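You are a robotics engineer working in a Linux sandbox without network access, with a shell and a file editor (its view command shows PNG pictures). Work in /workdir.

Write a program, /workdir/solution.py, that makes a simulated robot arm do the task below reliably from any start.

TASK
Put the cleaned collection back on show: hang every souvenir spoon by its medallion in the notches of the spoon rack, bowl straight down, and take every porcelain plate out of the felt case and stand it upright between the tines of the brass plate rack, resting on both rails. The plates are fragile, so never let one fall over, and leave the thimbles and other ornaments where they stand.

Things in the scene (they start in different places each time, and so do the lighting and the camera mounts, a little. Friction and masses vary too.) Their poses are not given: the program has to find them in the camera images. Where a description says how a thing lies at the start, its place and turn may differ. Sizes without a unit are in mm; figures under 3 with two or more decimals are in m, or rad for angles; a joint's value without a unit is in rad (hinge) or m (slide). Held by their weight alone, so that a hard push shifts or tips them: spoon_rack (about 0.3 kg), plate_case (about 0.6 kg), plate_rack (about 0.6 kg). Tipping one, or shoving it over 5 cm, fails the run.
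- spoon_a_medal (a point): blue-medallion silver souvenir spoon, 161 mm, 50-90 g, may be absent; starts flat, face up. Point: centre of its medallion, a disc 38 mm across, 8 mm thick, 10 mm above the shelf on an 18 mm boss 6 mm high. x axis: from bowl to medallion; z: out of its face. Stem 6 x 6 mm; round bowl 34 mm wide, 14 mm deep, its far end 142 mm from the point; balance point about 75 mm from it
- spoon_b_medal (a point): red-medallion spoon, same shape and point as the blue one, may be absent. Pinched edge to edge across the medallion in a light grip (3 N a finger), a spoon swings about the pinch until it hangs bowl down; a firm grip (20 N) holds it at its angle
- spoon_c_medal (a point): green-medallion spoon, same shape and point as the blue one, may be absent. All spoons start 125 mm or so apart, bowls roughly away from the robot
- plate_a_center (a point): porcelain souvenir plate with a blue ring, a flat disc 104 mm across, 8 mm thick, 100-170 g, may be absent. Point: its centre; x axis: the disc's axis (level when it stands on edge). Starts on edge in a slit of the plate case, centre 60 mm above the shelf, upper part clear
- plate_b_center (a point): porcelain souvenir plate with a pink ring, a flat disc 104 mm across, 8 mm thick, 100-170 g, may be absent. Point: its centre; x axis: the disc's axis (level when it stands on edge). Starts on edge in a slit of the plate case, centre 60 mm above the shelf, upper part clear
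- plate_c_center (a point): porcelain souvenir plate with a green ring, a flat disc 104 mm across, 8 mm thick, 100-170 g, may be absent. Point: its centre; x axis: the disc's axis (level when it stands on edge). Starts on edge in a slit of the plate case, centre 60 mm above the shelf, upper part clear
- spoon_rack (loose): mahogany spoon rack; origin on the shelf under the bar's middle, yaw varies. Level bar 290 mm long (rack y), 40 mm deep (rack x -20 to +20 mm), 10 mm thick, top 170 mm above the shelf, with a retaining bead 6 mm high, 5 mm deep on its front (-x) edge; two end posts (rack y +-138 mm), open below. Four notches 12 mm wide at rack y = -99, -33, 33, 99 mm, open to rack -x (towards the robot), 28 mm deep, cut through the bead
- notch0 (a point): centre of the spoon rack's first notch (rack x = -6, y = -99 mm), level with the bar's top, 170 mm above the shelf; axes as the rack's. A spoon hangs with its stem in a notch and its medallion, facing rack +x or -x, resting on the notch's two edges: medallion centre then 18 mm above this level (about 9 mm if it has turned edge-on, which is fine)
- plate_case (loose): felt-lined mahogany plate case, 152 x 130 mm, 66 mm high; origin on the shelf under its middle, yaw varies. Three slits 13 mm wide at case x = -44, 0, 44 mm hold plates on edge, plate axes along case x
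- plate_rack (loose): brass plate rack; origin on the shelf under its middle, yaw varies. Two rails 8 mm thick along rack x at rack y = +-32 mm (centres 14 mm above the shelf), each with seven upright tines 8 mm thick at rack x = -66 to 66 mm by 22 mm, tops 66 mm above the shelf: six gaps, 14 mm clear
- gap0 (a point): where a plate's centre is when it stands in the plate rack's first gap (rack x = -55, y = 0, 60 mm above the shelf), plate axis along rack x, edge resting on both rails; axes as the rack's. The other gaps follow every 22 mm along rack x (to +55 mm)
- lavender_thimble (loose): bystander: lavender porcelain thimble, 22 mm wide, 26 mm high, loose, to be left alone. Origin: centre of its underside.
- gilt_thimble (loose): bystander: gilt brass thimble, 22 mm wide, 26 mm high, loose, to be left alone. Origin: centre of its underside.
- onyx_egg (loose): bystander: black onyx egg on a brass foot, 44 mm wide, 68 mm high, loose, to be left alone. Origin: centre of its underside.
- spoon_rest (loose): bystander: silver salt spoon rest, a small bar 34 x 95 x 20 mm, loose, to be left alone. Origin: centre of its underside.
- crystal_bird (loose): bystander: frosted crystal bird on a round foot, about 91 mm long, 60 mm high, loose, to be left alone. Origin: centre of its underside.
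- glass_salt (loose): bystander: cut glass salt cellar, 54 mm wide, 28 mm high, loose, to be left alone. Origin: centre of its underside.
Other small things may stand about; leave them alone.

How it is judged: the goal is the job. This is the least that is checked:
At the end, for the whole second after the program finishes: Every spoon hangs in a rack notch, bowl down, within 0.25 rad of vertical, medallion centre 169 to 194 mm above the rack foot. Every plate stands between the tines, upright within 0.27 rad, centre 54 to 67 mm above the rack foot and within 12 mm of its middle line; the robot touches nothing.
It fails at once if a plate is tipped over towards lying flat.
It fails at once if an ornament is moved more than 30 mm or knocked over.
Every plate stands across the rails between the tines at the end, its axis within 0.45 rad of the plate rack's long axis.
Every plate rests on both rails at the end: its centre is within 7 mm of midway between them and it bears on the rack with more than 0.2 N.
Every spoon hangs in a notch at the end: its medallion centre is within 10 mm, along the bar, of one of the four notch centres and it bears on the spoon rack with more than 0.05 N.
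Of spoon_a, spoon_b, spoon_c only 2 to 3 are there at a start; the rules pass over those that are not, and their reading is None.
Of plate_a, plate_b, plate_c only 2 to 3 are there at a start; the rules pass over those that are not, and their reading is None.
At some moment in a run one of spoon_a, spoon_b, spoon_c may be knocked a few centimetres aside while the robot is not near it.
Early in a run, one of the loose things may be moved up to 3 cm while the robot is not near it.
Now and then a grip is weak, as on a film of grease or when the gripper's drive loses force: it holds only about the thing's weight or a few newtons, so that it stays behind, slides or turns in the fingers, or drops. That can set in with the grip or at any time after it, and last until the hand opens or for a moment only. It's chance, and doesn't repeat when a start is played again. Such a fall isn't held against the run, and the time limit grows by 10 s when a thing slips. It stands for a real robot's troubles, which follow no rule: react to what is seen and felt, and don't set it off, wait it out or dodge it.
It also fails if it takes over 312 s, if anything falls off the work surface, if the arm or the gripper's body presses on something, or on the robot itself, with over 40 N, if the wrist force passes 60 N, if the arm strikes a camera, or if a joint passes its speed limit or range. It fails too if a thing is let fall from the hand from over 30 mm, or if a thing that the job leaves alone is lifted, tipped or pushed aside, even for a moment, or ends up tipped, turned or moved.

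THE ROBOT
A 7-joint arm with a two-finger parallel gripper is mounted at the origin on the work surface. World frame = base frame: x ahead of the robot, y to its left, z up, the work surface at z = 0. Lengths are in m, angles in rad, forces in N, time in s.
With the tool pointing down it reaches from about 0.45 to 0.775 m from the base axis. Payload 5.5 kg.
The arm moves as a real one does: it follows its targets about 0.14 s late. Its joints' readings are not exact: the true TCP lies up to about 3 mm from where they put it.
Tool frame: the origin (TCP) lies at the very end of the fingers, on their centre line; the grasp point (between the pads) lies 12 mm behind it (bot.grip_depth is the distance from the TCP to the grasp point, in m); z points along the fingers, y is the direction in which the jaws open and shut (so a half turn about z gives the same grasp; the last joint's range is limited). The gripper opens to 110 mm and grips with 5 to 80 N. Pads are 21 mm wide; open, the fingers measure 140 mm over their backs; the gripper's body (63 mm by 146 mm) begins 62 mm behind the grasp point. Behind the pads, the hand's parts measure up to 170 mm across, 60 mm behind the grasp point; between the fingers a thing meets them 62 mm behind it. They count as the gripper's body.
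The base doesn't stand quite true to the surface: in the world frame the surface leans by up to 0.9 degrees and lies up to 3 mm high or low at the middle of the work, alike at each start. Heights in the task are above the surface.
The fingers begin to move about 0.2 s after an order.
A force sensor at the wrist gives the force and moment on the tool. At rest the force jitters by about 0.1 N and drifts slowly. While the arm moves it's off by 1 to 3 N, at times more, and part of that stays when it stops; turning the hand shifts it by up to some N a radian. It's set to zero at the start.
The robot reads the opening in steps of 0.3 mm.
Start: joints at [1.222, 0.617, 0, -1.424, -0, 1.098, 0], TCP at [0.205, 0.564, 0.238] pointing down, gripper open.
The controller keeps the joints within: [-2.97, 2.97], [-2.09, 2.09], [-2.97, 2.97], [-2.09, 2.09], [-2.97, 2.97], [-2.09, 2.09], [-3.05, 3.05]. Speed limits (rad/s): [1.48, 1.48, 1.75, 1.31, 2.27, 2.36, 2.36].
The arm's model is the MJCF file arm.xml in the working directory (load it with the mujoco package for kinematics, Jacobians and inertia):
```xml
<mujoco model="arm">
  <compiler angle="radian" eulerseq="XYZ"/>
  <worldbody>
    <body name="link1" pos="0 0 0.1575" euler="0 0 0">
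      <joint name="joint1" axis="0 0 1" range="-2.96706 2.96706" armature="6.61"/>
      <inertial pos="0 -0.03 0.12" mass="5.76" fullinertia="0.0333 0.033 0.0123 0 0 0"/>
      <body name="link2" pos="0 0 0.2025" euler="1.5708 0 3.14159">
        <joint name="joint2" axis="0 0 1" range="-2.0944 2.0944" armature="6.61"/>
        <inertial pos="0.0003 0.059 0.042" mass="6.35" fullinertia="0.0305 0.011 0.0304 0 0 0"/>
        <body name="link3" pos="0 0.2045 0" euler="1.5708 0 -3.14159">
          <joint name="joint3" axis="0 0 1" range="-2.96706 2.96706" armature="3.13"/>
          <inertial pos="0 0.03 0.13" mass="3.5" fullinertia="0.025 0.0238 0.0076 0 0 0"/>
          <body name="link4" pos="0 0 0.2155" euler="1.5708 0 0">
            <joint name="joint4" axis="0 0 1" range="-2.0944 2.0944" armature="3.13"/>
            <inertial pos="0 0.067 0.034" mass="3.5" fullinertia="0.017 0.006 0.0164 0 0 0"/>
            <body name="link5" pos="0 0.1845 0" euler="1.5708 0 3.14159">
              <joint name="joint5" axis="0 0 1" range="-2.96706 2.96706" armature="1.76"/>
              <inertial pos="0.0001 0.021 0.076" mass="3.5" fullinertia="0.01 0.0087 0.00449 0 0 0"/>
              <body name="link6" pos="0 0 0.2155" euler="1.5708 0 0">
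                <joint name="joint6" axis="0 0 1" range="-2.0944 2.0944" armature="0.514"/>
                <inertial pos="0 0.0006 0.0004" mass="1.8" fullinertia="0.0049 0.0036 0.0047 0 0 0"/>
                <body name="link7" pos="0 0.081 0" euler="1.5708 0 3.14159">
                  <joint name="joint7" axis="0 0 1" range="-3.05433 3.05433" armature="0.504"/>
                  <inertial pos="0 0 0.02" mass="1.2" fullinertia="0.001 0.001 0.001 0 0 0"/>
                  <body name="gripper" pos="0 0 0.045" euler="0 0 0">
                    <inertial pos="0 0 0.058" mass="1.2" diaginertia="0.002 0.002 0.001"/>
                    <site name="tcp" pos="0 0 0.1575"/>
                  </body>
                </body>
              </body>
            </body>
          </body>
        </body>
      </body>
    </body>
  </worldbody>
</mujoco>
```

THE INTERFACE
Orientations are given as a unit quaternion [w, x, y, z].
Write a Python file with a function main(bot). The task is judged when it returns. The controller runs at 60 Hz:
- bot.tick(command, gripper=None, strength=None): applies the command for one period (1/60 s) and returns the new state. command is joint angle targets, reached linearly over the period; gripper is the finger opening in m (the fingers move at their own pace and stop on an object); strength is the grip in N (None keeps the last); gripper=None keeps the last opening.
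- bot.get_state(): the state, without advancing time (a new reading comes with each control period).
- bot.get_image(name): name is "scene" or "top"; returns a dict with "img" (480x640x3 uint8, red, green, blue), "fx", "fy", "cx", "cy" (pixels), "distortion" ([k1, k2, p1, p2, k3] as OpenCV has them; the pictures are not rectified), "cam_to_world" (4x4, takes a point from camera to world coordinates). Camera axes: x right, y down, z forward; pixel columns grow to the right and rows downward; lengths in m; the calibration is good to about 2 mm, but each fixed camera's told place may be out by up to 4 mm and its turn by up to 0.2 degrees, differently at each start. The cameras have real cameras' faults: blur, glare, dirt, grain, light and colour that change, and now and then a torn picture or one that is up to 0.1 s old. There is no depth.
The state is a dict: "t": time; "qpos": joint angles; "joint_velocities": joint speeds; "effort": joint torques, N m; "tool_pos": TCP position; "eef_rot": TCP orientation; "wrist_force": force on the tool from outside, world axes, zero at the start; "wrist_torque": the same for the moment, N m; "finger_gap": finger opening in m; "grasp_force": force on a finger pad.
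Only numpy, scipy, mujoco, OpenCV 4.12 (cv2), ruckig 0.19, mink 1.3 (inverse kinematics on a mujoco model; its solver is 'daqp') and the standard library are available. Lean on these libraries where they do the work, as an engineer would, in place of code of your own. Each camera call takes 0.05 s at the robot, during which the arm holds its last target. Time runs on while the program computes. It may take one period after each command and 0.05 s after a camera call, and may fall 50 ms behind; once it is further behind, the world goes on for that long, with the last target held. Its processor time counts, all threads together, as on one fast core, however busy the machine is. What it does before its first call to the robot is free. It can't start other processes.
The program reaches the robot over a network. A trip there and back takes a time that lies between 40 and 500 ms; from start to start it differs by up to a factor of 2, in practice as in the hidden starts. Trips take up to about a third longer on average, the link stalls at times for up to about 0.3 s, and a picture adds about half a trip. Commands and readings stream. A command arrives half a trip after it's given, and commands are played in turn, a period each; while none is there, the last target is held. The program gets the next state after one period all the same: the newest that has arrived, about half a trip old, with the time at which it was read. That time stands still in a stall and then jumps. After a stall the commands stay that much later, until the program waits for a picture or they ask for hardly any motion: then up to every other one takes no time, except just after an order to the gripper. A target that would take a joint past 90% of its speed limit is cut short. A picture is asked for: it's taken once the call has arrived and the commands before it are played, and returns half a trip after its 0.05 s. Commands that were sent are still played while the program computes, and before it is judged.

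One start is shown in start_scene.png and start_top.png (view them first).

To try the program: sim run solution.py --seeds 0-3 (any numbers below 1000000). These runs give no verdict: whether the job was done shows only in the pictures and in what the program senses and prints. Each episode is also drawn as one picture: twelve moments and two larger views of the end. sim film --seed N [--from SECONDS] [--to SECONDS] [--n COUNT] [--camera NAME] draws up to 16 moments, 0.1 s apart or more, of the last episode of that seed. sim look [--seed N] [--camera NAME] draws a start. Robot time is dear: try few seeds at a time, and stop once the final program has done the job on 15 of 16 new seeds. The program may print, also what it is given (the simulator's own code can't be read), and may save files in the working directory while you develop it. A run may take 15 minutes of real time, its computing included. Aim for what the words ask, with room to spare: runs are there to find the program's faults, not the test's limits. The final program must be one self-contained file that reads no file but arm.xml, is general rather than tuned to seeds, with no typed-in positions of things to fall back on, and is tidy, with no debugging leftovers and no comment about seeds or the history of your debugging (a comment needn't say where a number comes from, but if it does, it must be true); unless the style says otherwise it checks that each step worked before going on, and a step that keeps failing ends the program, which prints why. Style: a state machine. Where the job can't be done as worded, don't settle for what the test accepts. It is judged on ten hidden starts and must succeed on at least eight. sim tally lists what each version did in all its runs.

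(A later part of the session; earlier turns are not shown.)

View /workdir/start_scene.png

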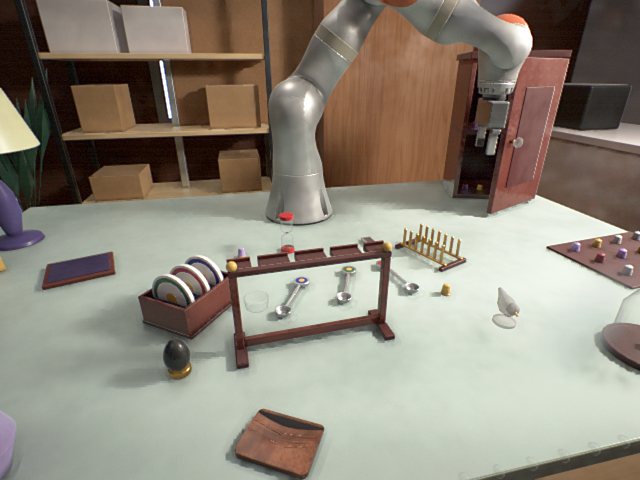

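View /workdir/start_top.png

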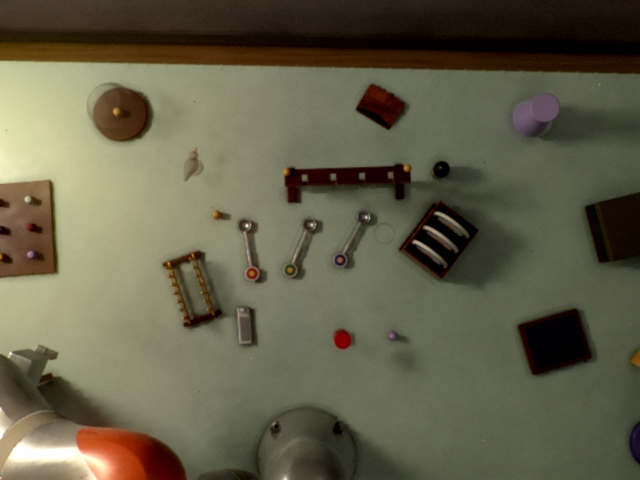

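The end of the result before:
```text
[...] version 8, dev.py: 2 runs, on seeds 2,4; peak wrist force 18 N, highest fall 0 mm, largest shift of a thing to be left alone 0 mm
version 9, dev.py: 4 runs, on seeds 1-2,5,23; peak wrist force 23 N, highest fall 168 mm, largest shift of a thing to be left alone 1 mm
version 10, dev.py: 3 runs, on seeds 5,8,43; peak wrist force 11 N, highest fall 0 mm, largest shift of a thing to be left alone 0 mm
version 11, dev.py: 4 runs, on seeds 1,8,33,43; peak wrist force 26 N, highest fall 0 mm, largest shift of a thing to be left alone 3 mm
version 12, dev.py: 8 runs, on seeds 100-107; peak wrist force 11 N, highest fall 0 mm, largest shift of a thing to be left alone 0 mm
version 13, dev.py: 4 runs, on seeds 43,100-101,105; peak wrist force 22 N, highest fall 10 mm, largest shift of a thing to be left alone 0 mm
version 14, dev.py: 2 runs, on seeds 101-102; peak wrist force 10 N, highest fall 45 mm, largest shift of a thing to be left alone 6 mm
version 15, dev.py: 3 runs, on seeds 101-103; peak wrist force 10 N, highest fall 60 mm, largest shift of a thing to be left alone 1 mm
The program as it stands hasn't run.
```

```bash
cd /workdir && cat src/40_survey.py
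```

```bash
cd /workdir && cat src/50_arm.py; cat dev.txt
```

```bash
cd /workdir && cat src/60_plan.py
```

```text
# ---------------------------------------------------------------- finding things

def shelf_grid(shelf, height, cell):
    """World points of a map of the shelf ahead of the robot, at a height above it."""
    x, y = np.meshgrid(np.arange(0.22, 0.98, cell), np.arange(-0.66, 0.66, cell), indexing="ij")
    return to_world(shelf, np.dstack([x, y, np.full_like(x, height)]))


def in_reach(grid):
    return within(np.hypot(grid[..., 0], grid[..., 1]), 0.33, 0.86)


def match(chart, grid, paint, radius, yaws):
    """Best (score, x, y, yaw) in a map for the pattern `paint(x, y)`, with x, y and radius in mm."""
    cell = np.linalg.norm(grid[1, 0] - grid[0, 0]) / MM
    half = int(radius / cell)
    a, b = np.mgrid[-half:half + 1, -half:half + 1] * cell
    allowed, found = in_reach(grid)[half:-half, half:-half], []
    for yaw in yaws:
        pattern = np.dstack(paint(a * np.cos(yaw) + b * np.sin(yaw), b * np.cos(yaw) - a * np.sin(yaw)))
        scores = cv2.matchTemplate(chart, pattern.astype(np.float32), cv2.TM_CCOEFF_NORMED)
        _, score, _, (column, row) = cv2.minMaxLoc(scores * allowed)
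        found.append((score, *grid[row + half, column + half, :2], yaw))
    return max(found)


def within(values, low, high):
    return (np.abs(values) >= low) & (np.abs(values) < high)


def paint_spoon_rack(x, y):
    return [within(x, 0, 20) & within(y, 0, 145), 2.0 * (np.hypot(x - 13, np.abs(y) - 139) < 9)]


def paint_plate_rack(x, y):
    rails = within(x, 0, 80) & within(y, 27, 37)
    return [np.where(rails, 0.6, within(x, 72, 86) & within(y, 0, 49)), rails]


def paint_case(x, y):
    body, felt = within(x, 0, 76) & within(y, 0, 67), within(x, 0, 68) & within(y, 0, 56)
    plates = (within(x, 0, 6) | within(x, 38, 50)) & within(y, 0, 48)
    return [1.2 * plates - body, body - 0.7 * felt]


class Fixture(NamedTuple):
    """How to look for a rack or the case in the top view, and the model to fit once it is found."""
    model: list
    paint: object
    channels: list
    height: float
    radius: float
    yaws: np.ndarray


FIXTURES = {
    "spoon rack": Fixture(SPOON_RACK, paint_spoon_rack, [RED, YELLOW], 170 * MM, 160, np.arange(-0.8, 0.8, 0.05)),
    "plate rack": Fixture(PLATE_RACK, paint_plate_rack, [RED, YELLOW], 14 * MM, 105, np.arange(-1.0, 2.14, 0.08)),
    "case": Fixture(case_model((x, 0) for x in SLITS), paint_case, [LIGHT, RED], 70 * MM, 105,
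                    np.arange(-2.0, 1.14, 0.1)),
}
RINGS = {"blue": (-0.9, 0.25, -0.6), "red": (-1.0, 1.0, 0.35), "green": (-0.95, -0.08, 0.6)}   # as tints
GOLD, SILVER = (-0.2, 0.35, 0.55), (-0.1, 0.08, -0.05)


class Spoon(NamedTuple):
    """A spoon on the shelf. Its frame is at the medallion's centre, with x towards the bowl and z up."""
    colour: str
    frame: np.ndarray
    lie: int

    @classmethod
    def lying(cls, shelf, colour, lie, *place):
        return cls(colour, on_shelf(shelf, *place) @ pose(z=LYING_HEIGHT[lie]), lie)

    def model(self, parts=SPOON):
        return placed(parts, self.frame @ pose(yaw=np.pi, roll=self.lie * np.pi / 2))


def detail(view):
    """Fine contrast, which things have and soft shadows lack."""
    light = view.tint[..., LIGHT]
    return blur(np.abs(blur(light, 0.8) - blur(light, 1.6)), 0.7)


class SpoonChart:
    """A map at the height of a lying spoon's face: the top view, and the other view where that is blocked."""

    def __init__(self, views, shelf, occluders):
        self.grid = shelf_grid(shelf, 14 * MM, 2 * MM)
        chart = np.zeros(self.grid.shape[:2] + (4,), np.float32)
        seen = np.zeros(self.grid.shape[:2], np.float32)
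        for view in views[::-1]:
            clear = view.sample(~view.camera.mask(occluders, 1), self.grid) > 0.9
            chart[clear], seen[clear] = view.sample(np.dstack([view.tint, detail(view)]), self.grid)[clear], 1
        self.from_above = clear
        self.metal = ((chart[..., 3] / 0.06).clip(0, 1) + (chart[..., RED] / 0.12).clip(0, 1)) / 2
        self.open = in_reach(self.grid) & (blur(self.metal, 3) > 0.15)
        self.rings = {colour: self.ring_scores(chart[..., :3], seen, ring) for colour, ring in RINGS.items()}

    @staticmethod
    def ring_scores(tint, seen, ring):
        """Correlation with a medallion's face, over as much of it as is seen."""
        distance = 2 * np.hypot(*np.mgrid[-11:12, -11:12])
        pattern = blur(np.select([distance[..., None] < 7, distance[..., None] < 13.5], [GOLD, ring], SILVER), 1.0)
        window = (distance < 18).astype(float)
        area = cv2.filter2D(seen, -1, window).clip(1)
        shared, chart_power, pattern_power = 0, 0.01, 0.01
        for channel, weight in enumerate((0.5, 1, 1)):
            a, b = weight * tint[..., channel], weight * pattern[..., channel] * window
            sum_a, sum_b = cv2.filter2D(a, -1, window), cv2.filter2D(seen, -1, b)
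            shared += cv2.filter2D(a, -1, b) - sum_a * sum_b / area
            chart_power += np.abs(cv2.filter2D(a * a, -1, window) - sum_a ** 2 / area)
            pattern_power += np.abs(cv2.filter2D(seen, -1, b * b) - sum_b ** 2 / area)
        return shared / np.sqrt(chart_power * pattern_power) * (area > 0.35 * window.sum())

    def stem(self, row, column):
        """How clearly a stem leads from a cell to a bowl, and along which yaw."""
        polar = cv2.warpPolar(self.metal, (80, 360), (column, row), 80, cv2.INTER_LINEAR + cv2.WARP_FILL_OUTLIERS)
        ridges = []
        for cells in range(12, 70):
            aside = round(np.degrees((7 if cells < 52 else 13) / cells))
            along = polar[:, cells]
            ridges.append(along - (np.roll(along, aside) + np.roll(along, -aside)) / 2)
        score = np.mean([np.roll(np.mean(ridges, axis=0), k) for k in range(-2, 3)], axis=0)
        return score.max(), wrap(np.pi / 2 - np.radians(score.argmax()))

    def face_up(self, colour):
        """Best (score, x, y, yaw) for a spoon that shows its medallion's face."""
        scores, found = (self.rings[colour] * self.open).astype(np.float32), []
        for _ in range(3):
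            _, ring, _, (column, row) = cv2.minMaxLoc(scores)
            stem, yaw = self.stem(row, column)
            found.append((ring - max(0.0, 0.25 - stem), *self.grid[row, column, :2], yaw))
            cv2.circle(scores, (column, row), 8, 0, -1)
        return max(found)

    def faceless(self):
        """Score of the best match to a spoon's outline, and the (x, y, yaw) of a medallion at either end."""
        def paint(x, y):
            return [(np.hypot(np.abs(x) - 62.5, y) < 14) | (within(x, 0, 80) & within(y, 0, 7))]
        score, x, y, yaw = match(self.metal * self.from_above, self.grid, paint, 96, np.arange(-1.57, 1.57, 0.05))
        return score, [(x - 62.5 * MM * np.cos(a), y - 62.5 * MM * np.sin(a), a) for a in (yaw, wrap(yaw + np.pi))]

    def strike_out(self, frame):
        x, y, _ = np.moveaxis(to_local(frame, self.grid) / MM, -1, 0)
        taken = within(x - 62, 0, 82) & within(y, 0, 18)
        self.open[taken], self.metal[taken] = False, 0


def held_spoon(view, hand, faces_ahead, occluders, guesses):
    """Where a pinched medallion's centre is in the tool frame, and the spoon's angles to the fingers:
    its swing about the pinch and its lean towards a finger."""
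    def frame(x, z, swing, lean=0.0):
        return hand @ pose(x, 0, z, pitch=np.pi / 2 - swing) @ pose(yaw=lean, roll=np.pi * faces_ahead)

    start, swings = (0.0, TIP_HEIGHT - LYING_HEIGHT[FACE_UP]), np.arange(-1.0, 1.0, 0.02)
    line = np.outer(np.arange(-140, -25, 3) * MM, (1, 0, 0))
    points = np.array([to_world(frame(*start, swing), line) for swing in swings])
    shown = ~view.camera.mask(occluders)
    change = view.sample(view.change(view.backdrop).clip(0, 0.2) * shown, points)
    best = swings[(change.sum(1) / (view.sample(shown, points).sum(1) + 5)).argmax()]
    fits = [fit([view], lambda v: placed(SPOON, frame(*v)), (*start, swing, 0.0), (MM, MM, 0.015, 0.012), occluders)
            for swing in [best] + [guess for guess in guesses if abs(guess - best) > 0.06]]
    (x, z, swing, lean), quality = max(fits, key=lambda result: result[1])
    print('      held', '%.1f %.1f sw%.2f ln%.2f q%.2f' % (x * 1e3, z * 1e3, swing, lean, quality))  #DBG
    if quality < 0.2:
        raise StepFailed("the spoon cannot be made out in the hand")
    return np.clip((x, 0, z), np.array([-9, 0, -20]) * MM, np.array([9, 0, 0]) * MM), swing, lean


@dataclass
class Scene:
    """What is known about the shelf and the things on it."""
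    shelf: np.ndarray = field(default_factory=pose)
    places: dict = field(default_factory=dict)    # (x, y, yaw) of each fixture
    rack_home: np.ndarray = None                  # where the spoon rack started
    cased: dict = field(default_factory=dict)     # for each slit with a plate, the plate's case (x, y) in mm
    racked: set = field(default_factory=set)      # gaps with a plate
    hung: dict = field(default_factory=dict)      # colour of the spoon in each notch that has one
    spoons: list = field(default_factory=list)    # those lying on the shelf
    clutter: np.ndarray = field(default_factory=lambda: np.zeros((0, 3)))   # points on everything else

    dbg: dict = field(default_factory=dict)  #DBG
    def frame(self, name):
        return on_shelf(self.shelf, *self.places[name])

    def notch(self, y):
        """Frame at the centre of a hung medallion, with the rack's axes."""
        return self.frame("spoon rack") @ pose(HUNG_DEPTH, y * MM, HUNG_HEIGHT)

    def gap(self, x):
        return self.frame("plate rack") @ pose(x * MM, 0, PLATE_HEIGHT)

    def model(self, name):
        return case_model(self.cased.values()) if name == "case" else FIXTURES[name].model

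    def on_show(self):
        models = [placed(SPOON, self.notch(y) @ pose(pitch=-np.pi / 2)) for y in self.hung]
        return sum(models + [placed(PLATE, self.gap(x)) for x in self.racked], [])

    def standing(self, but=None):
        """Model of everything tall enough to hide something."""
        return sum((placed(self.model(name), self.frame(name)) for name in self.places if name != but),
                   self.on_show())

    def occluders(self, name):
        """What may hide part of a fixture; the spoon rack is nearest to both cameras."""
        return self.on_show() if name == "spoon rack" else self.standing(but=name)

    def likeness(self, name, top, earlier):
        return top.likeness(earlier, placed(self.model(name), self.frame(name)), self.on_show())

    def has_changed(self, top, earlier, near):
        """Whether a fixture, or anything close to the point `near`, has moved between two top views."""
        grid = shelf_grid(self.shelf, 20 * MM, 4 * MM)
        change = top.sample(blur(top.change(earlier) * ~top.camera.mask(self.standing(), 6), 1.5), grid)
        return (change[np.linalg.norm((grid - near)[..., :2], axis=2) < 0.12].max(initial=0) > 0.17
                or any(self.likeness(name, top, earlier) < 0.75 for name in self.places))

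    def spoon_has_appeared(self, notch, views, before):
        """Whether both a medallion above the notch and a stem straight below it are new in the scene view."""
        change, rack = views[1].change(before[1]), placed(SPOON_RACK, self.frame("spoon rack"))
        parts = [placed(part, self.notch(notch) @ pose(pitch=-np.pi / 2)) for part in (MEDALLION, BOWL + STEM)]
        self.dbg['app'] = [round(float(change[views[1].pixels_of(part, rack)].mean()), 3) for part in parts]  #DBG
        return all(change[views[1].pixels_of(part, rack)].mean() > 0.06 for part in parts)

    def gap_filled(self, aimed_at, seated, top, earlier):
        """The gap over which a plate's rim is new in the top view, or None. Less will do if it was felt to seat."""
        change = top.change(earlier)
        scores = {x: change[top.camera.mask(placed(PLATE_RIM, self.gap(x)), 0)].mean() for x in set(GAPS) - self.racked}
        self.dbg['app'] = round(float(scores[aimed_at]), 2)  #DBG
        gap = aimed_at if seated else max(scores, key=scores.get)
        return gap if scores[gap] > (0.08 if seated else 0.22) else None

    def calibrate(self, views, kinematics, shown):
        """Adjust everything to the fixtures and to the (view, joints, opening) of the fingers shown to each camera.

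        The fingers are faint from above, so they are sought there only once the rest is nearly right.
        """
        def sight_fingers(name):
            for view, joints, opening in shown[name]:
                hand = kinematics.forward(joints)
                sighting = Sighting(view, fingers_model(opening), hand, placed(KNUCKLES + HAND, hand))
                if sighting.quality > 0.65:
                    yield joints, sighting

        def sight_fixture(name):
            sightings = [Sighting(view, self.model(name), self.frame(name), self.occluders(name)) for view in views]
            return self.places[name], [sighting for sighting in sightings if sighting.quality > 0.35]

        def refine():
            self.shelf, places = adjust(cameras, kinematics, hands, [sight_fixture(name) for name in FIXTURES])
            self.places = dict(zip(FIXTURES, places))

        cameras, hands = [view.camera for view in views], list(sight_fingers("scene"))
        if len(hands) < 3:
            raise StepFailed("the fingers could not be made out")
        adjust(cameras, kinematics, hands, [])
        refine()
        hands += sight_fingers("top")
        refine()
        hands = [(joints, sighting) for joints, sighting in hands
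                 if np.linalg.norm(sighting.misfit(kinematics.forward(joints))[:3]) < 4]
        refine()
        self.dbg['hands'] = len(hands)  #DBG

    def find_fixture(self, name, views):
        """Locate a fixture. The first view is the top one, here and below."""
        top, fixture = views[0], FIXTURES[name]
        grid, yaws = shelf_grid(self.shelf, fixture.height, 3 * MM), fixture.yaws
        known = name in self.places
        if known:
            *centre, yaw = self.places[name]
            rows, columns = np.nonzero(np.linalg.norm(grid[..., :2] - centre, axis=2) < (fixture.radius + 60) * MM)
            grid = grid[rows.min():rows.max(), columns.min():columns.max()]
            yaws = yaw + np.linspace(-0.35, 0.35, 15)
        chart = top.sample(top.tint[..., fixture.channels].clip(-1.0, 0.4), grid)
        score, *place = match(chart, grid, fixture.paint, fixture.radius, yaws)
        model = self.model(name) if known else fixture.model

        def refine(start, count):
            return fit(views[:count], lambda v: placed(model, on_shelf(self.shelf, *v)), start,
                       (1 * MM, 1 * MM, 0.008), self.occluders(name), rounds=8)

        starts = [place, self.places[name]] if known else [place]
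        place, quality = max((refine(start, 1) for start in starts), key=lambda result: result[1])
        if score < 0.3 and quality < 0.3:
            raise StepFailed(f"cannot find the {name}")
        self.places[name] = refine(place, len(views))[0]

    def find_cased_plates(self, views):
        """Look for a white rim against the felt over each slit, then for how far each plate has rolled."""
        top, rims = views[0], {}
        across, turn = np.meshgrid(np.arange(-16.0, 17), np.linspace(-0.6, 0.6, 15), indexing="ij")
        for x in SLITS:
            rim = np.dstack([x + across, 52 * np.sin(turn), 60 + 52 * np.cos(turn)]) * MM
            light = np.median(top.sample(blur(top.colour[..., LIGHT], 0.8), to_world(self.frame("case"), rim)), 1)
            peak = 7 + light[7:-7].argmax()
            if light[peak] - max(light[:peak].min(), light[peak:].min()) > 0.17:
                rims[x] = x + across[peak, 0]
        rolled = np.zeros(len(rims))
        if rims:
            rolled, _ = fit(views, lambda ys: placed(case_model(zip(rims.values(), ys)), self.frame("case")),
                            rolled, rolled + 1.2, self.occluders("case"), rounds=5)
        self.cased = dict(zip(rims, zip(rims.values(), rolled.clip(-8, 8))))

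    def find_spoons(self, views, expected):
        """Find the lying spoons; an `expected` colour that shows nowhere may have fallen face down or on edge."""
        occluders = self.standing()
        chart = SpoonChart(views, self.shelf, occluders)
        self.spoons = []

        def add(spoon):
            self.spoons.append(spoon)
            chart.strike_out(spoon.frame)

        def face_up(colour, x, y, yaw):
            """The stem is left out of the fit, being too like its own shadow."""
            spoon = partial(Spoon.lying, self.shelf, colour, FACE_UP)
            spot, _ = fit(views, lambda v: spoon(*v, yaw).model(MEDALLION), (x, y), (MM, MM), occluders, 5)
            turn, _ = fit(views, lambda v: spoon(*spot, *v).model(BOWL), [yaw], [0.01], occluders, 5)
            return spoon(*spot, *turn)

        def fallen(colour, lie, place):
            """A spoon supposed to lie in one way, and how well it fits; from above, the bowl has the highlight."""
            def model(values):
                return Spoon.lying(self.shelf, colour, lie, *values).model()
            place, _ = fit(views, model, place, (MM, MM, 0.01), occluders, 6)
            _, quality = fit(views[1:], model, place, (MM, MM, 0.01), occluders, 1)
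            spoon, top = Spoon.lying(self.shelf, colour, lie, *place), views[0]
            bowl, medallion = (top.tint[top.camera.mask(spoon.model(disc((x, 0, 0), 11, 2)), 0), LIGHT].std()
                               for x in (-125, 0))
            self.dbg.setdefault('lies', []).append((lie, *np.round([quality, bowl - medallion], 2).tolist()))  #DBG
            return spoon, quality + 0.5 * (bowl - medallion)

        sought = set(RINGS) - set(self.hung.values())
        while sought:
            score, *place, colour = max((*chart.face_up(colour), colour) for colour in sought)
            self.dbg[colour[0]] = round(float(score), 2)  #DBG
            if score > (0.68 if colour in expected or not expected else 0.8):
                add(face_up(colour, *place))
            sought.remove(colour)
        for colour in sorted(expected - set(self.hung.values()) - {spoon.colour for spoon in self.spoons}):
            score, ends = chart.faceless()
            self.dbg['down' + colour[0]] = round(float(score), 2)  #DBG
            if score > 0.5:
                add(max((fallen(colour, lie, end) for end in ends for lie in LYING_HEIGHT), key=lambda f: f[1])[0])

    def find_clutter(self, views):
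        """Mark whatever else stands on the shelf."""
        top = views[0]
        known = sum((spoon.model() for spoon in self.spoons), self.standing())
        grid = shelf_grid(self.shelf, 20 * MM, 2 * MM)
        free = top.sample(~top.camera.mask(known, 4), grid) > 0.9
        tint = top.sample(blur(top.tint, 0.8) - blur(top.tint.clip(-0.15, 0.15), 10), grid)
        sharp = top.sample(detail(top) * ~within(top.tint[..., LIGHT] + 0.55, 0, 0.4), grid)   # shadows aside
        marked = free & ((tint[..., RED] > 0.045) | (np.abs(tint[..., YELLOW]) > 0.2) | (sharp > 0.05))
        marked = cv2.morphologyEx(marked.astype(np.uint8), cv2.MORPH_OPEN, np.ones((4, 4), np.uint8))
        _, blobs, sizes, _ = cv2.connectedComponentsWithStats(marked)
        marked[sizes[blobs, cv2.CC_STAT_AREA] < 36] = 0
        marked = cv2.morphologyEx(marked, cv2.MORPH_CLOSE, np.ones((9, 9), np.uint8))
        fringe = ~free & (top.sample(top.camera.mask(known, 1), grid) < 0.1)
        marked |= cv2.dilate(marked, np.ones((7, 7), np.uint8)) & fringe
        # The glass salt cellar shows only as a faint ring.
        rim = shelf_grid(self.shelf, 28 * MM, 2 * MM)
        distance = 2 * np.hypot(*np.mgrid[-18:19, -18:19])
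        ring = np.exp(-((distance - 27) / 2.5) ** 2).astype(np.float32)
        scores = 0
        for view in views:
            lines = blur(view.tint[..., LIGHT], 1.5) - blur(view.tint[..., LIGHT], 0.6)
            lines = view.sample(lines.clip(-0.03, 0.03) * ~view.camera.mask(known), rim)
            likeness = cv2.filter2D(lines, -1, ring - blur(ring, 2))
            scores += np.abs(likeness) / np.sqrt(cv2.blur(lines ** 2, (35, 35)) + 2e-5)
        scores *= free & in_reach(rim) & (cv2.blur(marked.astype(np.float32), (35, 35)) < 0.08)
        self.dbg['salt'] = round(float(scores.max()), 2), rim.reshape(-1,3)[scores.argmax(),:2].round(2)  #DBG
        cv2.circle(marked, cv2.minMaxLoc(scores)[3], 14, 1, -1)
        marked[1::2], marked[:, 1::2] = 0, 0
        onyx = (marked > 0) & (top.sample(top.tint[..., LIGHT], grid) < -1.0)
        self.clutter = np.vstack([grid[marked > 0] + (0, 0, z * MM) for z in (-10, 5, 20)]
                                 + [grid[onyx] + (0, 0, z * MM) for z in (35, 50)])
```

```text
# ---------------------------------------------------------------- arm

class Kinematics:
    """Forward and inverse kinematics in terms of the joints' readings, which are out by `offsets`."""
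    RANGE = np.array([2.97, 2.09, 2.97, 2.09, 2.97, 2.09, 3.05]) - 0.03

    def __init__(self):
        model = mujoco.MjModel.from_xml_path("arm.xml")
        self.configuration = mink.Configuration(model)
        self.reach = mink.FrameTask("tcp", "site", position_cost=1.0, orientation_cost=0.3, lm_damping=0.3)
        self.elbow_up = mink.PostureTask(model, cost=0.1 * np.eye(7)[2])
        self.elbow_up.set_target(np.zeros(7))
        self.offsets = np.zeros(7)

    def forward(self, joints):
        self.configuration.update(joints + self.offsets)
        return self.configuration.get_transform_frame_to_world("tcp", "site").as_matrix()

    def inverse(self, frame, seed=None):
        """Joint angles for a tool pose, or None if it is out of reach."""
        if seed is None:
            bearing = np.arctan2(frame[1, 3], frame[0, 3])
            seed = np.array([bearing, 0.7, 0, -1.4, 0, 1.0, wrap(bearing - heading(frame))])
        self.configuration.update(seed + self.offsets)
        self.reach.set_target(mink.SE3.from_matrix(frame))
        for _ in range(25):
            step = mink.solve_ik(self.configuration, [self.reach, self.elbow_up], 1.0, "daqp", 1e-6, limits=[])
            self.configuration.integrate_inplace(step, 1.0)
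            if np.abs(self.reach.compute_error(self.configuration)).max() < 5e-5:
                joints = self.configuration.q - self.offsets
                bent = joints[3] < -0.3 and joints[5] > 0.15
                return joints if bent and (np.abs(joints) < self.RANGE).all() else None
        return None


class Arm:
    """Smooth moves, the gripper and the wrist force."""
    PERIOD = 1 / 60
    JOINT_SPEED = 0.78 * np.array([1.48, 1.48, 1.75, 1.31, 2.27, 2.36, 2.36])

    def __init__(self, bot, kinematics):
        self.bot, self.kinematics = bot, kinematics
        self.state = bot.get_state()
        self.target = np.array(self.state["qpos"])
        self.forces = deque([self.state["wrist_force"]], maxlen=60)

    @property
    def frame(self):
        """The commanded tool pose."""
        return self.kinematics.forward(self.target)

    @property
    def measured(self):
        return self.kinematics.forward(self.state["qpos"])

    @property
    def gap(self):
        return self.state["finger_gap"]

    def force(self, samples=4):
        return np.mean(list(self.forces)[-samples:], axis=0)

    def tick(self, **gripper):
        self.state = self.bot.tick(self.target, **gripper)
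        self.forces.append(self.state["wrist_force"])

    def wait(self, seconds):
        """Hold still until the readings have advanced by that long."""
        until = self.state["t"] + seconds
        while self.state["t"] < until:
            self.tick()

    def settle(self, tolerance=8e-4):
        until = self.state["t"] + 1.5
        while np.abs(self.state["qpos"] - self.target).max() > tolerance and self.state["t"] < until:
            self.tick()

    def grip(self, opening, strength):
        """Order the fingers and wait until they have come to rest."""
        self.tick(gripper=opening, strength=strength)
        self.wait(0.4)
        for _ in range(20):
            before = self.gap
            self.wait(0.12)
            arrived = abs(self.gap - opening) < 1 * MM or (self.gap > opening and self.state["grasp_force"] > 0.2)
            if arrived and abs(self.gap - before) < 0.4 * MM:
                break

    def follow(self, knots, length, speed, guard=None, tolerance=4e-3):
        """Run along evenly spaced joint knots. If `guard` fires, recoil and return False."""
        spacing = np.linspace(0, 1, len(knots))
        path, length = CubicSpline(spacing, knots), max(length, MM)
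        joint_rate = 1 / max((np.abs(path(spacing, 1)) / self.JOINT_SPEED).max(), 1e-3)
        acceleration = min(3.5 * joint_rate, max(3 * speed, 0.6) / length)
        request, timing = ruckig.InputParameter(1), ruckig.Trajectory(1)
        request.current_position, request.target_position = [0.0], [1.0]
        request.max_velocity = [min(joint_rate, speed / length)]
        request.max_acceleration, request.max_jerk = [acceleration], [10 * acceleration]
        ruckig.Ruckig(1).calculate(request, timing)
        for t in np.arange(self.PERIOD, timing.duration + 2.0, self.PERIOD):
            self.target = path(timing.at_time(min(t, timing.duration))[0][0])
            self.tick()
            if guard and guard():
                self.recoil(knots[0])
                return False
            if t > timing.duration and np.abs(self.state["qpos"] - self.target).max() < tolerance:
                break
        return True

    def recoil(self, towards):
        """Drop back at once to 1 mm short of where the arm is; it is too stiff to slow down in contact."""
        here = self.state["qpos"]
        travelled = np.linalg.norm((self.kinematics.forward(towards) - self.measured)[:3, 3])
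        goal = here + (towards - here) * MM / max(travelled, MM)
        ticks = int((np.abs(goal - self.target) / (0.7 * self.JOINT_SPEED * self.PERIOD)).max()) + 1
        for self.target in np.linspace(self.target, goal, ticks + 1)[1:]:
            self.tick()
        self.wait(0.3)

    def solve(self, frame, seed=None):
        joints = self.kinematics.inverse(frame, seed)
        if joints is None:
            raise StepFailed(f"{frame[:3, 3].round(3)} is out of reach")
        return joints

    def swing(self, joints, speed):
        """Move in joint space, which takes the hand round the base in an arc."""
        length = np.linalg.norm((self.kinematics.forward(joints) - self.frame)[:3, 3])
        return self.follow([self.target, joints], length, speed, tolerance=0.012)

    def line(self, goal, speed=0.3, guard=None, tolerance=8e-3):
        frames = between(self.frame, goal, 25 * MM)
        knots = [self.target]
        for frame in frames[1:]:
            knots.append(self.solve(frame, knots[-1]))
        return self.follow(knots, np.linalg.norm((goal - frames[0])[:3, 3]), speed, guard, tolerance)

    def force_guard(self, limit):
        """A guard that fires when the wrist force has changed by `limit` from what it is now."""
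        rest = self.force(10)
        return lambda: np.linalg.norm(self.force() - rest) > limit



import pickle,time,traceback
np.set_printoptions(linewidth=200,suppress=True,precision=2)
class DevJob(Job):
    def look(s,name,count=3,backdrop=None):
        v=super().look(name,count,backdrop)
        rgb=np.clip((v.colour@np.linalg.inv(OPPONENT))*(v.bare+12)-11.5,0,255).astype(np.uint8)
        s.rec.append(dict(t=s.arm.state['t'],n=name,st=s.cur,img=rgb,hand=s.arm.measured,cam=v.camera.frame,K=v.camera.matrix,gap=s.arm.gap,shelf=s.scene.shelf,places=dict(s.scene.places),hung=dict(s.scene.hung),racked=set(s.scene.racked),cased=dict(s.scene.cased)));return v
    def set_down(s,*a):
        r=super().set_down(*a)
        if r: print('      down at %.1f peak %.1f'%((s.arm.frame-a[0])[2,3]*1e3-1,max(f[2] for f in s.arm.forces)))
        return r
_l=View.likeness
def lk(*a):
    r=_l(*a);r<.7 and print('      like %.2f'%r);return r
View.likeness=lk
def mk(n):
    def f(s):
        s.cur=n;t=s.arm.state['t'];r=getattr(Job,n)(s)
        if n=='choose':print('   %.0f'%t,{k:v for k,v in s.scene.dbg.items() if k!='salt'},np.int32(np.round(list(s.scene.cased.values()))).tolist(),np.concatenate(list(s.scene.places.values())[:2]).round(4)*1e3,s.errand and (s.errand.thing,s.errand.action.name));s.scene.dbg={}
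        if n=='calibrate':print('   shelf',s.scene.shelf[2,[0,1,3]]*1e3,s.kinematics.offsets*1e3)
        return r
    setattr(DevJob,n,f)
for st in State:
    if st.name!='DONE':mk(st.name.lower())
_t=Arm.tick;LOG=[]
def tk(s,**k):
    _t(s,**k);x=s.state;LOG.append([x['t'],*x['tool_pos'],*x['wrist_force'],x['finger_gap'],x['grasp_force']])
Arm.tick=tk
def main(bot):
    cv2.setNumThreads(1);fn='data/g_%d.pkl'%time.time_ns();print('FILE',fn);j=DevJob(bot);j.rec=[]
    try:j.run()
    finally:pickle.dump(([r for i,r in enumerate(j.rec) if r['st']!='choose' or i<16][:66],np.float32(LOG)),open(fn,'wb'))
```

```text
# ---------------------------------------------------------------- planning

SAFE_HEIGHT = 0.24          # finger tips at this height pass over everything
TIP_HEIGHT = 3 * MM         # of the finger tips above the shelf when they take a spoon
PLATE_GRIP = 18 * MM        # from a plate's centre up to the finger tips
PLATE_OPENING = 32 * MM
MOST_TILT = 0.7
STRETCHER = 12 * MM         # rack x of the spoon rack's low rail, which rests on any spoon that lies under it
FOOT = 138 * MM             # rack y of its feet
RACK_SHIFT = 42 * MM        # the spoon rack may be at most 50 mm from where it started
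FREED_BOWL = RACK_SHIFT - 11 * MM    # a bowl's centre up to this deep is clear of the shifted rack


def outline(model):
    """Points about 5 mm apart on the surface of a model's solid parts."""
    points = []
    for part in model:
        low, high = part.corners.min(0), part.corners.max(0)
        if (high > low).all():
            axes = [np.linspace(a, b, 2 + int((b - a) / (5 * MM))) for a, b in zip(low, high)]
            grid = np.stack(np.meshgrid(*axes), axis=-1).reshape(-1, 3)
            faces = ConvexHull(part.corners).equations
            depth = (grid @ faces[:, :3].T + faces[:, 3]).max(1)
            points.append(grid[np.abs(depth) < 3 * MM])
    return np.vstack(points)


OUTLINES = {"spoon rack": outline(SPOON_RACK), "plate rack": outline(PLATE_RACK), "spoon": outline(SPOON),
            "case": outline(box((-76, 76), (-65, 65), (0, 66))), "plate": outline(PLATE)}


def blocks(*spans):
    """Boxes for clearance checks, from their (x, y, z) spans in mm."""
    return np.array(spans, float).reshape(-1, 3, 2) * MM


def dangling_blocks(side):
    """Where a spoon may be that has not swung right down; `side` is 1 if its bowl leads, -1 if it trails."""
    return blocks(*([sorted((15 * side, -0.6 * z * side)), (-17, 17), (z - 46, z)] for z in (46, 92, 138)))


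def hand_blocks(opening):
    """Fingers, knuckles, body, flange and wrist; all but the fingers with room added."""
    inner = opening / MM / 2
    return blocks([(-10.5, 10.5), (-inner - 15, inner + 15), (-74, 0)],
                  [(-17, 17), (-inner - 33, inner + 33), (-74, -60)],
                  [(-35, 35), (-77, 77), (-160, -70)],
                  [(-55, 55), (-55, 55), (-200, -155)],
                  [(-72, 72), (-72, 72), (-360, -200)])


LYING_SPOON = blocks([(-19, 19), (-19, 19), (-4, 4)], [(0, 110), (-3, 3), (-3, 3)], [(108, 142), (-17, 17), (-10, 4)])
HELD_SPOON = blocks([(-15, 15), (-17, 17), (0, 138)])
HELD_PLATE = blocks([(-52, 52), (-4, 4), (-34, 75)])
RACK_FRAME = blocks([(-33, 57), (126, 150), (0, 12)], [(-33, 57), (-150, -126), (0, 12)],
                    [(5, 19), (-145, 145), (22, 160)], [(-20, 20), (-145, 145), (160, 176)])
NO_LOAD = blocks()


class Obstacles:
    """Points on everything in the scene but the thing to be taken: a colour, a slit or a fixture's name."""

    def __init__(self, scene, but=None):
        things = [(name, scene.frame(name)) for name in scene.places if name != but]
        things += [("spoon", s.frame @ pose(yaw=np.pi)) for s in scene.spoons if s.colour != but]
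        things += [("spoon", scene.notch(y) @ pose(pitch=-np.pi / 2)) for y in scene.hung if but != "spoon rack"]
        things += [("plate", scene.gap(x)) for x in scene.racked]
        things += [("plate", scene.frame("case") @ pose(x * MM, 0, PLATE_HEIGHT)) for x in scene.cased if x != but]
        self.points = np.vstack([to_world(frame, OUTLINES[name]) for name, frame in things] + [scene.clutter])

    def room(self, frames, boxes, enough=0.05):
        """Least distance from the boxes, at any of the frames, to an obstacle."""
        low, high = boxes[..., 0].min(0) - enough, boxes[..., 1].max(0) + enough
        reach = np.vstack([to_world(frame, list(itertools.product(*zip(low, high)))) for frame in frames])
        points = self.points[((self.points > reach.min(0)) & (self.points < reach.max(0))).all(1)]
        for frame in frames:
            local = to_local(frame, points)
            local = local[((local > low) & (local < high)).all(1), None]
            outside = np.maximum(boxes[..., 0] - local, local - boxes[..., 1]).clip(0)
            enough = min(enough, np.sqrt((outside ** 2).sum(2).min(initial=1.0)))
            if enough == 0:
                break
        return enough


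def along(*waypoints):
    return [frame for a, b in itertools.pairwise(waypoints) for frame in between(a, b, 20 * MM)]


def at_height(frame, z):
    return shifted(frame, z=z - frame[2, 3])


def spots_at(*heights):
    return np.array([(r * np.cos(b), r * np.sin(b), z) for r in np.arange(0.46, 0.77, 0.05)
                     for b in np.arange(-0.8, 0.9, 0.06) for z in heights])


class Grasp(NamedTuple):
    approach: list      # tool poses: overhead, just short of the thing, and around it
    opening: float
    width: float
    onward: list = ()   # tool poses to pass through once the thing is held
    leaving: list = ()  # and after it has been put down


class Planner:
    """Chooses grasps, places and routes that are within reach and keep clear of things."""

    def __init__(self, scene, kinematics):
        self.scene, self.kinematics = scene, kinematics

    def reachable(self, *frames):
        return all(self.kinematics.inverse(frame) is not None for frame in frames)

    def passable(self, *waypoints):
        return self.reachable(*along(*waypoints)[::2], *waypoints)

    def route_height(self, start, goal, boxes, margin):
        """Lowest height at which the hand can swing from over the start to over the goal."""
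        obstacles, lowest = Obstacles(self.scene), max(start[2, 3], goal[2, 3])
        margin = min(margin, obstacles.room([start, goal], boxes) - 2 * MM)
        for height in np.arange(lowest, max(lowest, 0.38) + 0.01, 0.02):
            ends = [self.kinematics.inverse(at_height(frame, height)) for frame in (start, goal)]
            if ends[0] is None or ends[1] is None:
                break
            steps = 3 + int(np.linalg.norm((goal - start)[:2, 3]) / (25 * MM))
            if obstacles.room([self.kinematics.forward(q) for q in np.linspace(*ends, steps)], boxes) > max(margin, 0):
                return height
        raise StepFailed("no clear route")

    def busyness(self, view, points, window):
        """How cluttered the view is around each point; the spoon rack, which hides things, counts most."""
        busy = (np.abs(view.tint[..., LIGHT]) > 0.3) | (view.bare.mean(2) < 0.7 * np.percentile(view.bare, 75))
        busy = busy + 3.0 * view.camera.mask(placed(SPOON_RACK, self.scene.frame("spoon rack")))
        return view.sample(cv2.blur(busy, window), points[None])[0]

    def plumbing_pose(self, view, near, side):
        """A pose that shows a held spoon obliquely, with room to tilt the hand."""
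        obstacles, spots = Obstacles(self.scene), spots_at(0.21, 0.26, 0.31)
        boxes = np.vstack([hand_blocks(38 * MM), dangling_blocks(side)])
        cost = np.linalg.norm((spots - near) * (1, 1, 2), axis=1) + self.busyness(view, spots - (0, 0, 0.06), (45, 85))
        for spot in spots[np.argsort(cost)]:
            for turn in (0.75, -0.75):
                frame = tool(spot, view.camera.bearing_from(spot) + turn)
                tilted = [frame @ pose(pitch=-side * tilt) for tilt in np.linspace(0, MOST_TILT, 4)]
                if obstacles.room(tilted, boxes) > 15 * MM and self.reachable(*tilted):
                    return frame
        raise StepFailed("nowhere to look at the spoon")

    def showing_poses(self, view):
        """Poses spread over the work area in which the view shows the fingers against a plain background."""
        scene, obstacles, camera = self.scene, Obstacles(self.scene), view.camera
        spots = spots_at(0.11, 0.17, SAFE_HEIGHT)
        penalty = 0.4 * self.busyness(view, spots + (0, 0, 20 * MM), (51, 35))
        anchors = [scene.gap(0), scene.notch(99), scene.notch(-99), scene.frame("case")]
        anchors = [frame[:3, 3] for frame in anchors]
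        anchors += [(anchors[0] + 2 * anchors[3]) / 3, anchors[0]]
        poses = []
        for anchor in anchors:
            for spot in spots[np.argsort(np.linalg.norm(spots - anchor, axis=1) + penalty)]:
                frame = tool(spot, camera.bearing_from(spot))
                column = along(frame, at_height(frame, SAFE_HEIGHT))
                if obstacles.room(column, hand_blocks(50 * MM)) > 40 * MM and self.reachable(frame, column[-1]):
                    poses.append(frame)
                    penalty += np.linalg.norm(spots - spot, axis=1) < 0.12
                    break
        return poses

    def overhead_showing_poses(self, top):
        """Poses, from right to left, in which the hand is tilted so that the top view shows the fingers."""
        spots, poses = spots_at(SAFE_HEIGHT + 0.02), []
        penalty = 0.5 * self.busyness(top, spots, (55, 55))
        anchors = [self.scene.frame(name)[:3, 3] for name in self.scene.places]
        for anchor in sorted(anchors, key=lambda point: point[1]):
            for spot in spots[np.argsort(np.linalg.norm((spots - anchor)[:, :2], axis=1) + penalty)]:
                frame = tool(spot, np.arctan2(spot[1], spot[0]) + np.pi / 2, 1.0 + 0.6 * spot[1])
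                if self.reachable(frame):
                    poses.append(frame)
                    break
        return poses

    def low_grasp(self, obstacles, point, yaw, width, room):
        """A way down to something that lies on the shelf, tilted if the rack or the base is close."""
        outward = np.sign(np.cos(yaw - np.arctan2(point[1], point[0])))
        for tilt, spare in itertools.product((0.0, -0.12, 0.12, -0.24, 0.24, 0.34, 0.44), (14 * MM, 8 * MM)):
            depth = (to_local(self.scene.shelf, point)[2] - TIP_HEIGHT - 9 * MM * np.sin(abs(tilt))) / np.cos(tilt)
            around, boxes = tool(point, yaw, outward * tilt) @ pose(z=depth), hand_blocks(width + spare)
            if obstacles.room([around], boxes, room) < room or not self.reachable(around):
                continue
            short = around @ pose(z=-20 * MM)
            for back in (0.0, 0.03, 0.06, 0.09):
                overhead = at_height(tool(point, yaw, outward * min(tilt, 0)) @ pose(outward * back), SAFE_HEIGHT)
                clear = obstacles.room(along(around, short, overhead), boxes, 2 * room) >= room
                if clear and self.passable(around, short, overhead):
                    return Grasp([overhead, short, around], width + spare, width)
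        return None

    def spoon_pick(self, spoon, room):
        """Pinch the medallion, draw the spoon back as far as it takes to get clear, and raise it."""
        obstacles = Obstacles(self.scene, but=spoon.colour)
        for turn in (0.0, np.pi) if spoon.lie == FACE_UP else (np.pi, 0.0):
            yaw = heading(spoon.frame) + turn
            grasp = self.low_grasp(obstacles, spoon.frame[:3, 3], yaw, 38 * MM, room)
            for back in np.arange(0, 0.16, 0.015) if grasp else ():
                drawn = spoon.frame @ pose(-back)
                upright = tool(drawn[:3, 3], yaw) @ pose(z=LYING_HEIGHT[spoon.lie] - TIP_HEIGHT - 2 * MM)
                high = at_height(upright, 0.21)
                high[:3, :3] = grasp.approach[0][:3, :3]
                onward = [upright if back else shifted(grasp.approach[-1], z=2 * MM), high]
                rising = [drawn @ pose(z=z, pitch=np.arcsin(min(z / 0.13, 0.93))) for z in np.arange(0.01, 0.21, 0.015)]
                least = min(room, obstacles.room([drawn], LYING_SPOON) / 2 + 0.1 * MM)
                if (obstacles.room(rising, LYING_SPOON, room) >= least
                        and obstacles.room(along(grasp.approach[-1], *onward), hand_blocks(38 * MM), room) >= room
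                        and (not back or obstacles.room(along(spoon.frame, drawn), LYING_SPOON[:1], room) >= room)
                        and self.passable(*onward)):
                    return grasp._replace(onward=onward)
        return None

    def spoon_topple(self, spoon, room):
        """Push a spoon that stands on edge over onto its back, with closed fingers at the top of either end."""
        obstacles, yaw = Obstacles(self.scene, but=spoon.colour), wrap(heading(spoon.frame), np.pi)
        for x in (0.0, 125 * MM):
            start, end = (tool(to_world(spoon.frame, (x, spoon.lie * y * MM, 7 * MM)), yaw) for y in (33, -4))
            way = [at_height(start, SAFE_HEIGHT), start, end, at_height(end, SAFE_HEIGHT)]
            if obstacles.room(along(*way), hand_blocks(0.0)) >= room and self.passable(*way):
                return Grasp(way[:2], 0.0, 0.0, [end], way[3:])
        return None

    def bowl_depth(self, spoon):
        """How far beyond the spoon rack's starting place a bowl's centre lies."""
        return to_local(self.scene.rack_home, to_world(spoon.frame, (125 * MM, 0, 0)))[0]

    def crossing(self, spoon):
        """The rack y at which the stretcher lies on a spoon's stem, or None if the spoon is free."""
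        medallion, bowl = to_local(self.scene.frame("spoon rack"), to_world(spoon.frame, [(0, 0, 0), (0.125, 0, 0)]))
        if not medallion[0] < STRETCHER < bowl[0]:
            return None
        y = np.interp(STRETCHER, (medallion[0], bowl[0]), (medallion[1], bowl[1]))
        return y if abs(y) < FOOT else None

    def trapped(self, spoon):
        return self.crossing(spoon) is not None

    def spoon_draw(self, spoon, room):
        """Draw a trapped spoon in far enough for the shifted rack to clear its bowl.

        The rack rides along on the stem, turning about the foot on its other side.
        """
        scene, rack, y = self.scene, self.scene.frame("spoon rack"), self.crossing(spoon)
        allowance = min(25 * MM + to_local(scene.rack_home, rack[:3, 3])[0], 50 * MM)
        wanted = min(self.bowl_depth(spoon) - FREED_BOWL + 4 * MM, allowance)
        pivots = [foot for foot in (-FOOT, FOOT) if foot * y < FOOT * 10 * MM]
        obstacles = Obstacles(scene, but="spoon rack")
        for distance in np.arange(wanted, 4 * MM, -6 * MM):
            turned = [rack @ pose(y=foot, yaw=share * distance / (y - foot)) @ pose(y=-foot)
                      for foot in pivots for share in (0.5, 1)]
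            if obstacles.room(turned, RACK_FRAME) >= room:
                if grasp := self.sliding_grasp(spoon, room, [-distance * rack[:3, 0]], lambda moved: True):
                    return grasp
        return None

    def rack_shift(self, room):
        """Take the spoon rack by the middle of its bar and lift it back from its starting place."""
        rack, obstacles = self.scene.frame("spoon rack"), Obstacles(self.scene, but="spoon rack")
        hold = tool((0, 0, BAR_HEIGHT - 15 * MM), np.pi / 2)
        if to_local(self.scene.rack_home, rack[:3, 3])[0] > RACK_SHIFT - 6 * MM:
            return None
        for aside in (0, 0.2, -0.2, 0.4, -0.4):
            there = self.scene.rack_home @ pose(RACK_SHIFT * np.cos(aside), RACK_SHIFT * np.sin(aside))
            if obstacles.room(between(rack, there, 8 * MM)[:0:-2], RACK_FRAME) >= room:
                approach = [at_height(rack @ hold, SAFE_HEIGHT), shifted(rack @ hold, z=30 * MM), rack @ hold]
                return Grasp(approach, 56 * MM, 40 * MM, [there @ hold])
        return None

    def spoon_slide(self, spoon, room):
        """Slide a hemmed-in spoon to where it can be picked."""
        shifts = [self.scene.shelf[:3, :3] @ (distance * np.cos(bearing), distance * np.sin(bearing), 1 * MM)
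                  for distance in (0.025, 0.05, 0.08, 0.12) for bearing in np.arange(12) * np.pi / 6]
        return (self.sliding_grasp(spoon, room, shifts, lambda moved: self.is_free(moved, room))
                or self.spoon_transfer(spoon, room))

    def is_free(self, spoon, room):
        return not self.trapped(spoon) and self.spoon_pick(spoon, room + 4 * MM) is not None

    def spoon_transfer(self, spoon, room):
        """Lift a spoon level by its balance point, and carry it over everything to an open spot."""
        obstacles, yaw = Obstacles(self.scene, but=spoon.colour), wrap(heading(spoon.frame), np.pi)
        holds = (self.low_grasp(obstacles, to_world(spoon.frame, (x * MM, 0, 0)), yaw, 6 * MM, room)
                 for x in (75, 62, 88))
        grasp = next(filter(None, holds), None)
        if not grasp:
            return None
        rising = grasp.approach[::-1]
        held = np.linalg.inv(rising[0]) @ spoon.frame
        if obstacles.room([frame @ held for frame in along(*rising)[1:]], LYING_SPOON) < room:
            return None
        spots = spots_at(0.0)
        for x, y, _ in spots[np.argsort(np.linalg.norm(spots - spoon.frame[:3, 3], axis=1))]:
            moved = Spoon.lying(self.scene.shelf, spoon.colour, spoon.lie, x, y, heading(spoon.frame))
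            there = [shifted(moved.frame @ np.linalg.inv(spoon.frame) @ frame, z=1.5 * MM) for frame in grasp.approach]
            if (obstacles.room([frame @ held for frame in along(*there)[::-1]], LYING_SPOON) > 20 * MM
                    and obstacles.room(along(*there), hand_blocks(grasp.opening)) > 10 * MM
                    and self.passable(rising[-1], *there) and self.is_free(moved, room)):
                return grasp._replace(onward=rising[1:] + there, leaving=there[1::-1])
        return None

    def sliding_grasp(self, spoon, room, shifts, will_do):
        """Take a spoon wherever the fingers fit, for the first of the shifts that is clear and will do."""
        obstacles, yaw = Obstacles(self.scene, but=spoon.colour), wrap(heading(spoon.frame), np.pi)
        holds = [(x * MM, 0.0, 6 * MM) for x in (75, 60, 90, 42)]
        holds += [(0.0, turn, 38 * MM) for turn in (0.0, 0.4, -0.4, 0.75, -0.75)]
        grasps = [self.low_grasp(obstacles, to_world(spoon.frame, (x, 0, 0)), yaw + turn, width, room)
                  for x, turn, width in holds]
        grasps = [grasp for grasp in grasps if grasp]
        body = LYING_SPOON[:1] if self.trapped(spoon) else LYING_SPOON
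        least = np.clip(obstacles.room([spoon.frame], body) - 1 * MM, 0, 3 * room)
        for shift in shifts if grasps else ():
            moved = spoon._replace(frame=shifted(spoon.frame, *shift))
            if obstacles.room(between(spoon.frame, moved.frame, 8 * MM)[:0:-1], body, 0.02) <= least:
                continue
            for grasp in grasps:
                there = [shifted(frame, *shift) for frame in grasp.approach[::-1]]
                if (obstacles.room(along(grasp.approach[-1], *there), hand_blocks(grasp.opening), room) >= room
                        and self.passable(*there)):
                    if will_do(moved):
                        return grasp._replace(onward=there[:1], leaving=there[1:])
                    break
        return None

    def plate_pick(self, slit, room):
        case, (x, y) = self.scene.frame("case"), self.scene.cased[slit]
        point = to_world(case, ((slit + x) / 2 * MM, y * MM, PLATE_HEIGHT + PLATE_GRIP))
        around = tool(point, heading(case) + np.pi / 2)
        approach = [at_height(around, 0.2), shifted(around, z=45 * MM), around]
        found = Obstacles(self.scene, but=slit).room(along(*approach), hand_blocks(PLATE_OPENING))
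        return Grasp(approach, PLATE_OPENING, 8 * MM) if found >= room and self.reachable(*approach) else None

    def seat(self, gap):
        """Tool pose that holds a plate standing in a gap."""
        return self.scene.gap(gap) @ tool((0, 0, PLATE_GRIP), np.pi / 2)

    def best_gap(self):
        """The first of a set of free gaps, one for each plate left, that leaves the hand the most room."""
        obstacles, boxes = Obstacles(self.scene), hand_blocks(22 * MM)
        ways = {x: along(self.seat(x), at_height(self.seat(x), SAFE_HEIGHT)) for x in GAPS}
        rooms = {x: obstacles.room(way, boxes, 10 * MM) for x, way in ways.items() if self.reachable(way[0], way[-1])}
        options = []
        for gaps in itertools.combinations(set(rooms) - self.scene.racked, len(self.scene.cased)):
            spacing = np.diff(sorted([*gaps, *self.scene.racked]))
            options.append((min(rooms[x] for x in gaps) > 0, spacing.min(initial=44),
                            round(min(rooms[x] for x in gaps), 3), spacing.sum(), max(gaps, key=abs)))
        return max(options)[-1] if options and max(options)[0] else None

    def hang_poses(self, notch):
        """Poses of the pinch with the tool's axes: in front of a notch, in it, and let down."""
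        turn = 0.15 * round(notch / max(NOTCHES))   # keeps a finger off the knob beside an outer notch
        for tilt in (0.0, 0.1, 0.2):
            poses = [self.scene.notch(notch) @ tool(at, turn, tilt)
                     for at in ((-50 * MM, 0, 20 * MM), (0, 0, 16 * MM), (0, 0, 0))]
            if self.reachable(*poses, shifted(poses[1], x=0.01, z=0.045)):
                return poses
        return None

    def best_notch(self, tried):
        """A free notch with a clear way in; the middle ones leave the fingers more room."""
        obstacles, options = Obstacles(self.scene), []
        for notch in set(NOTCHES) - set(self.scene.hung):
            if poses := self.hang_poses(notch):
                room = min(obstacles.room(between(*poses[:2], 20 * MM)[:2], HELD_SPOON, 8 * MM),
                           obstacles.room(poses[:2], hand_blocks(38 * MM), 8 * MM))
                options.append((round(room, 3), -tried[notch], -abs(notch), -np.hypot(*poses[2][:2, 3]), notch))
        if not options:
            raise StepFailed("no free notch is within reach")
        return max(options)[-1]
```

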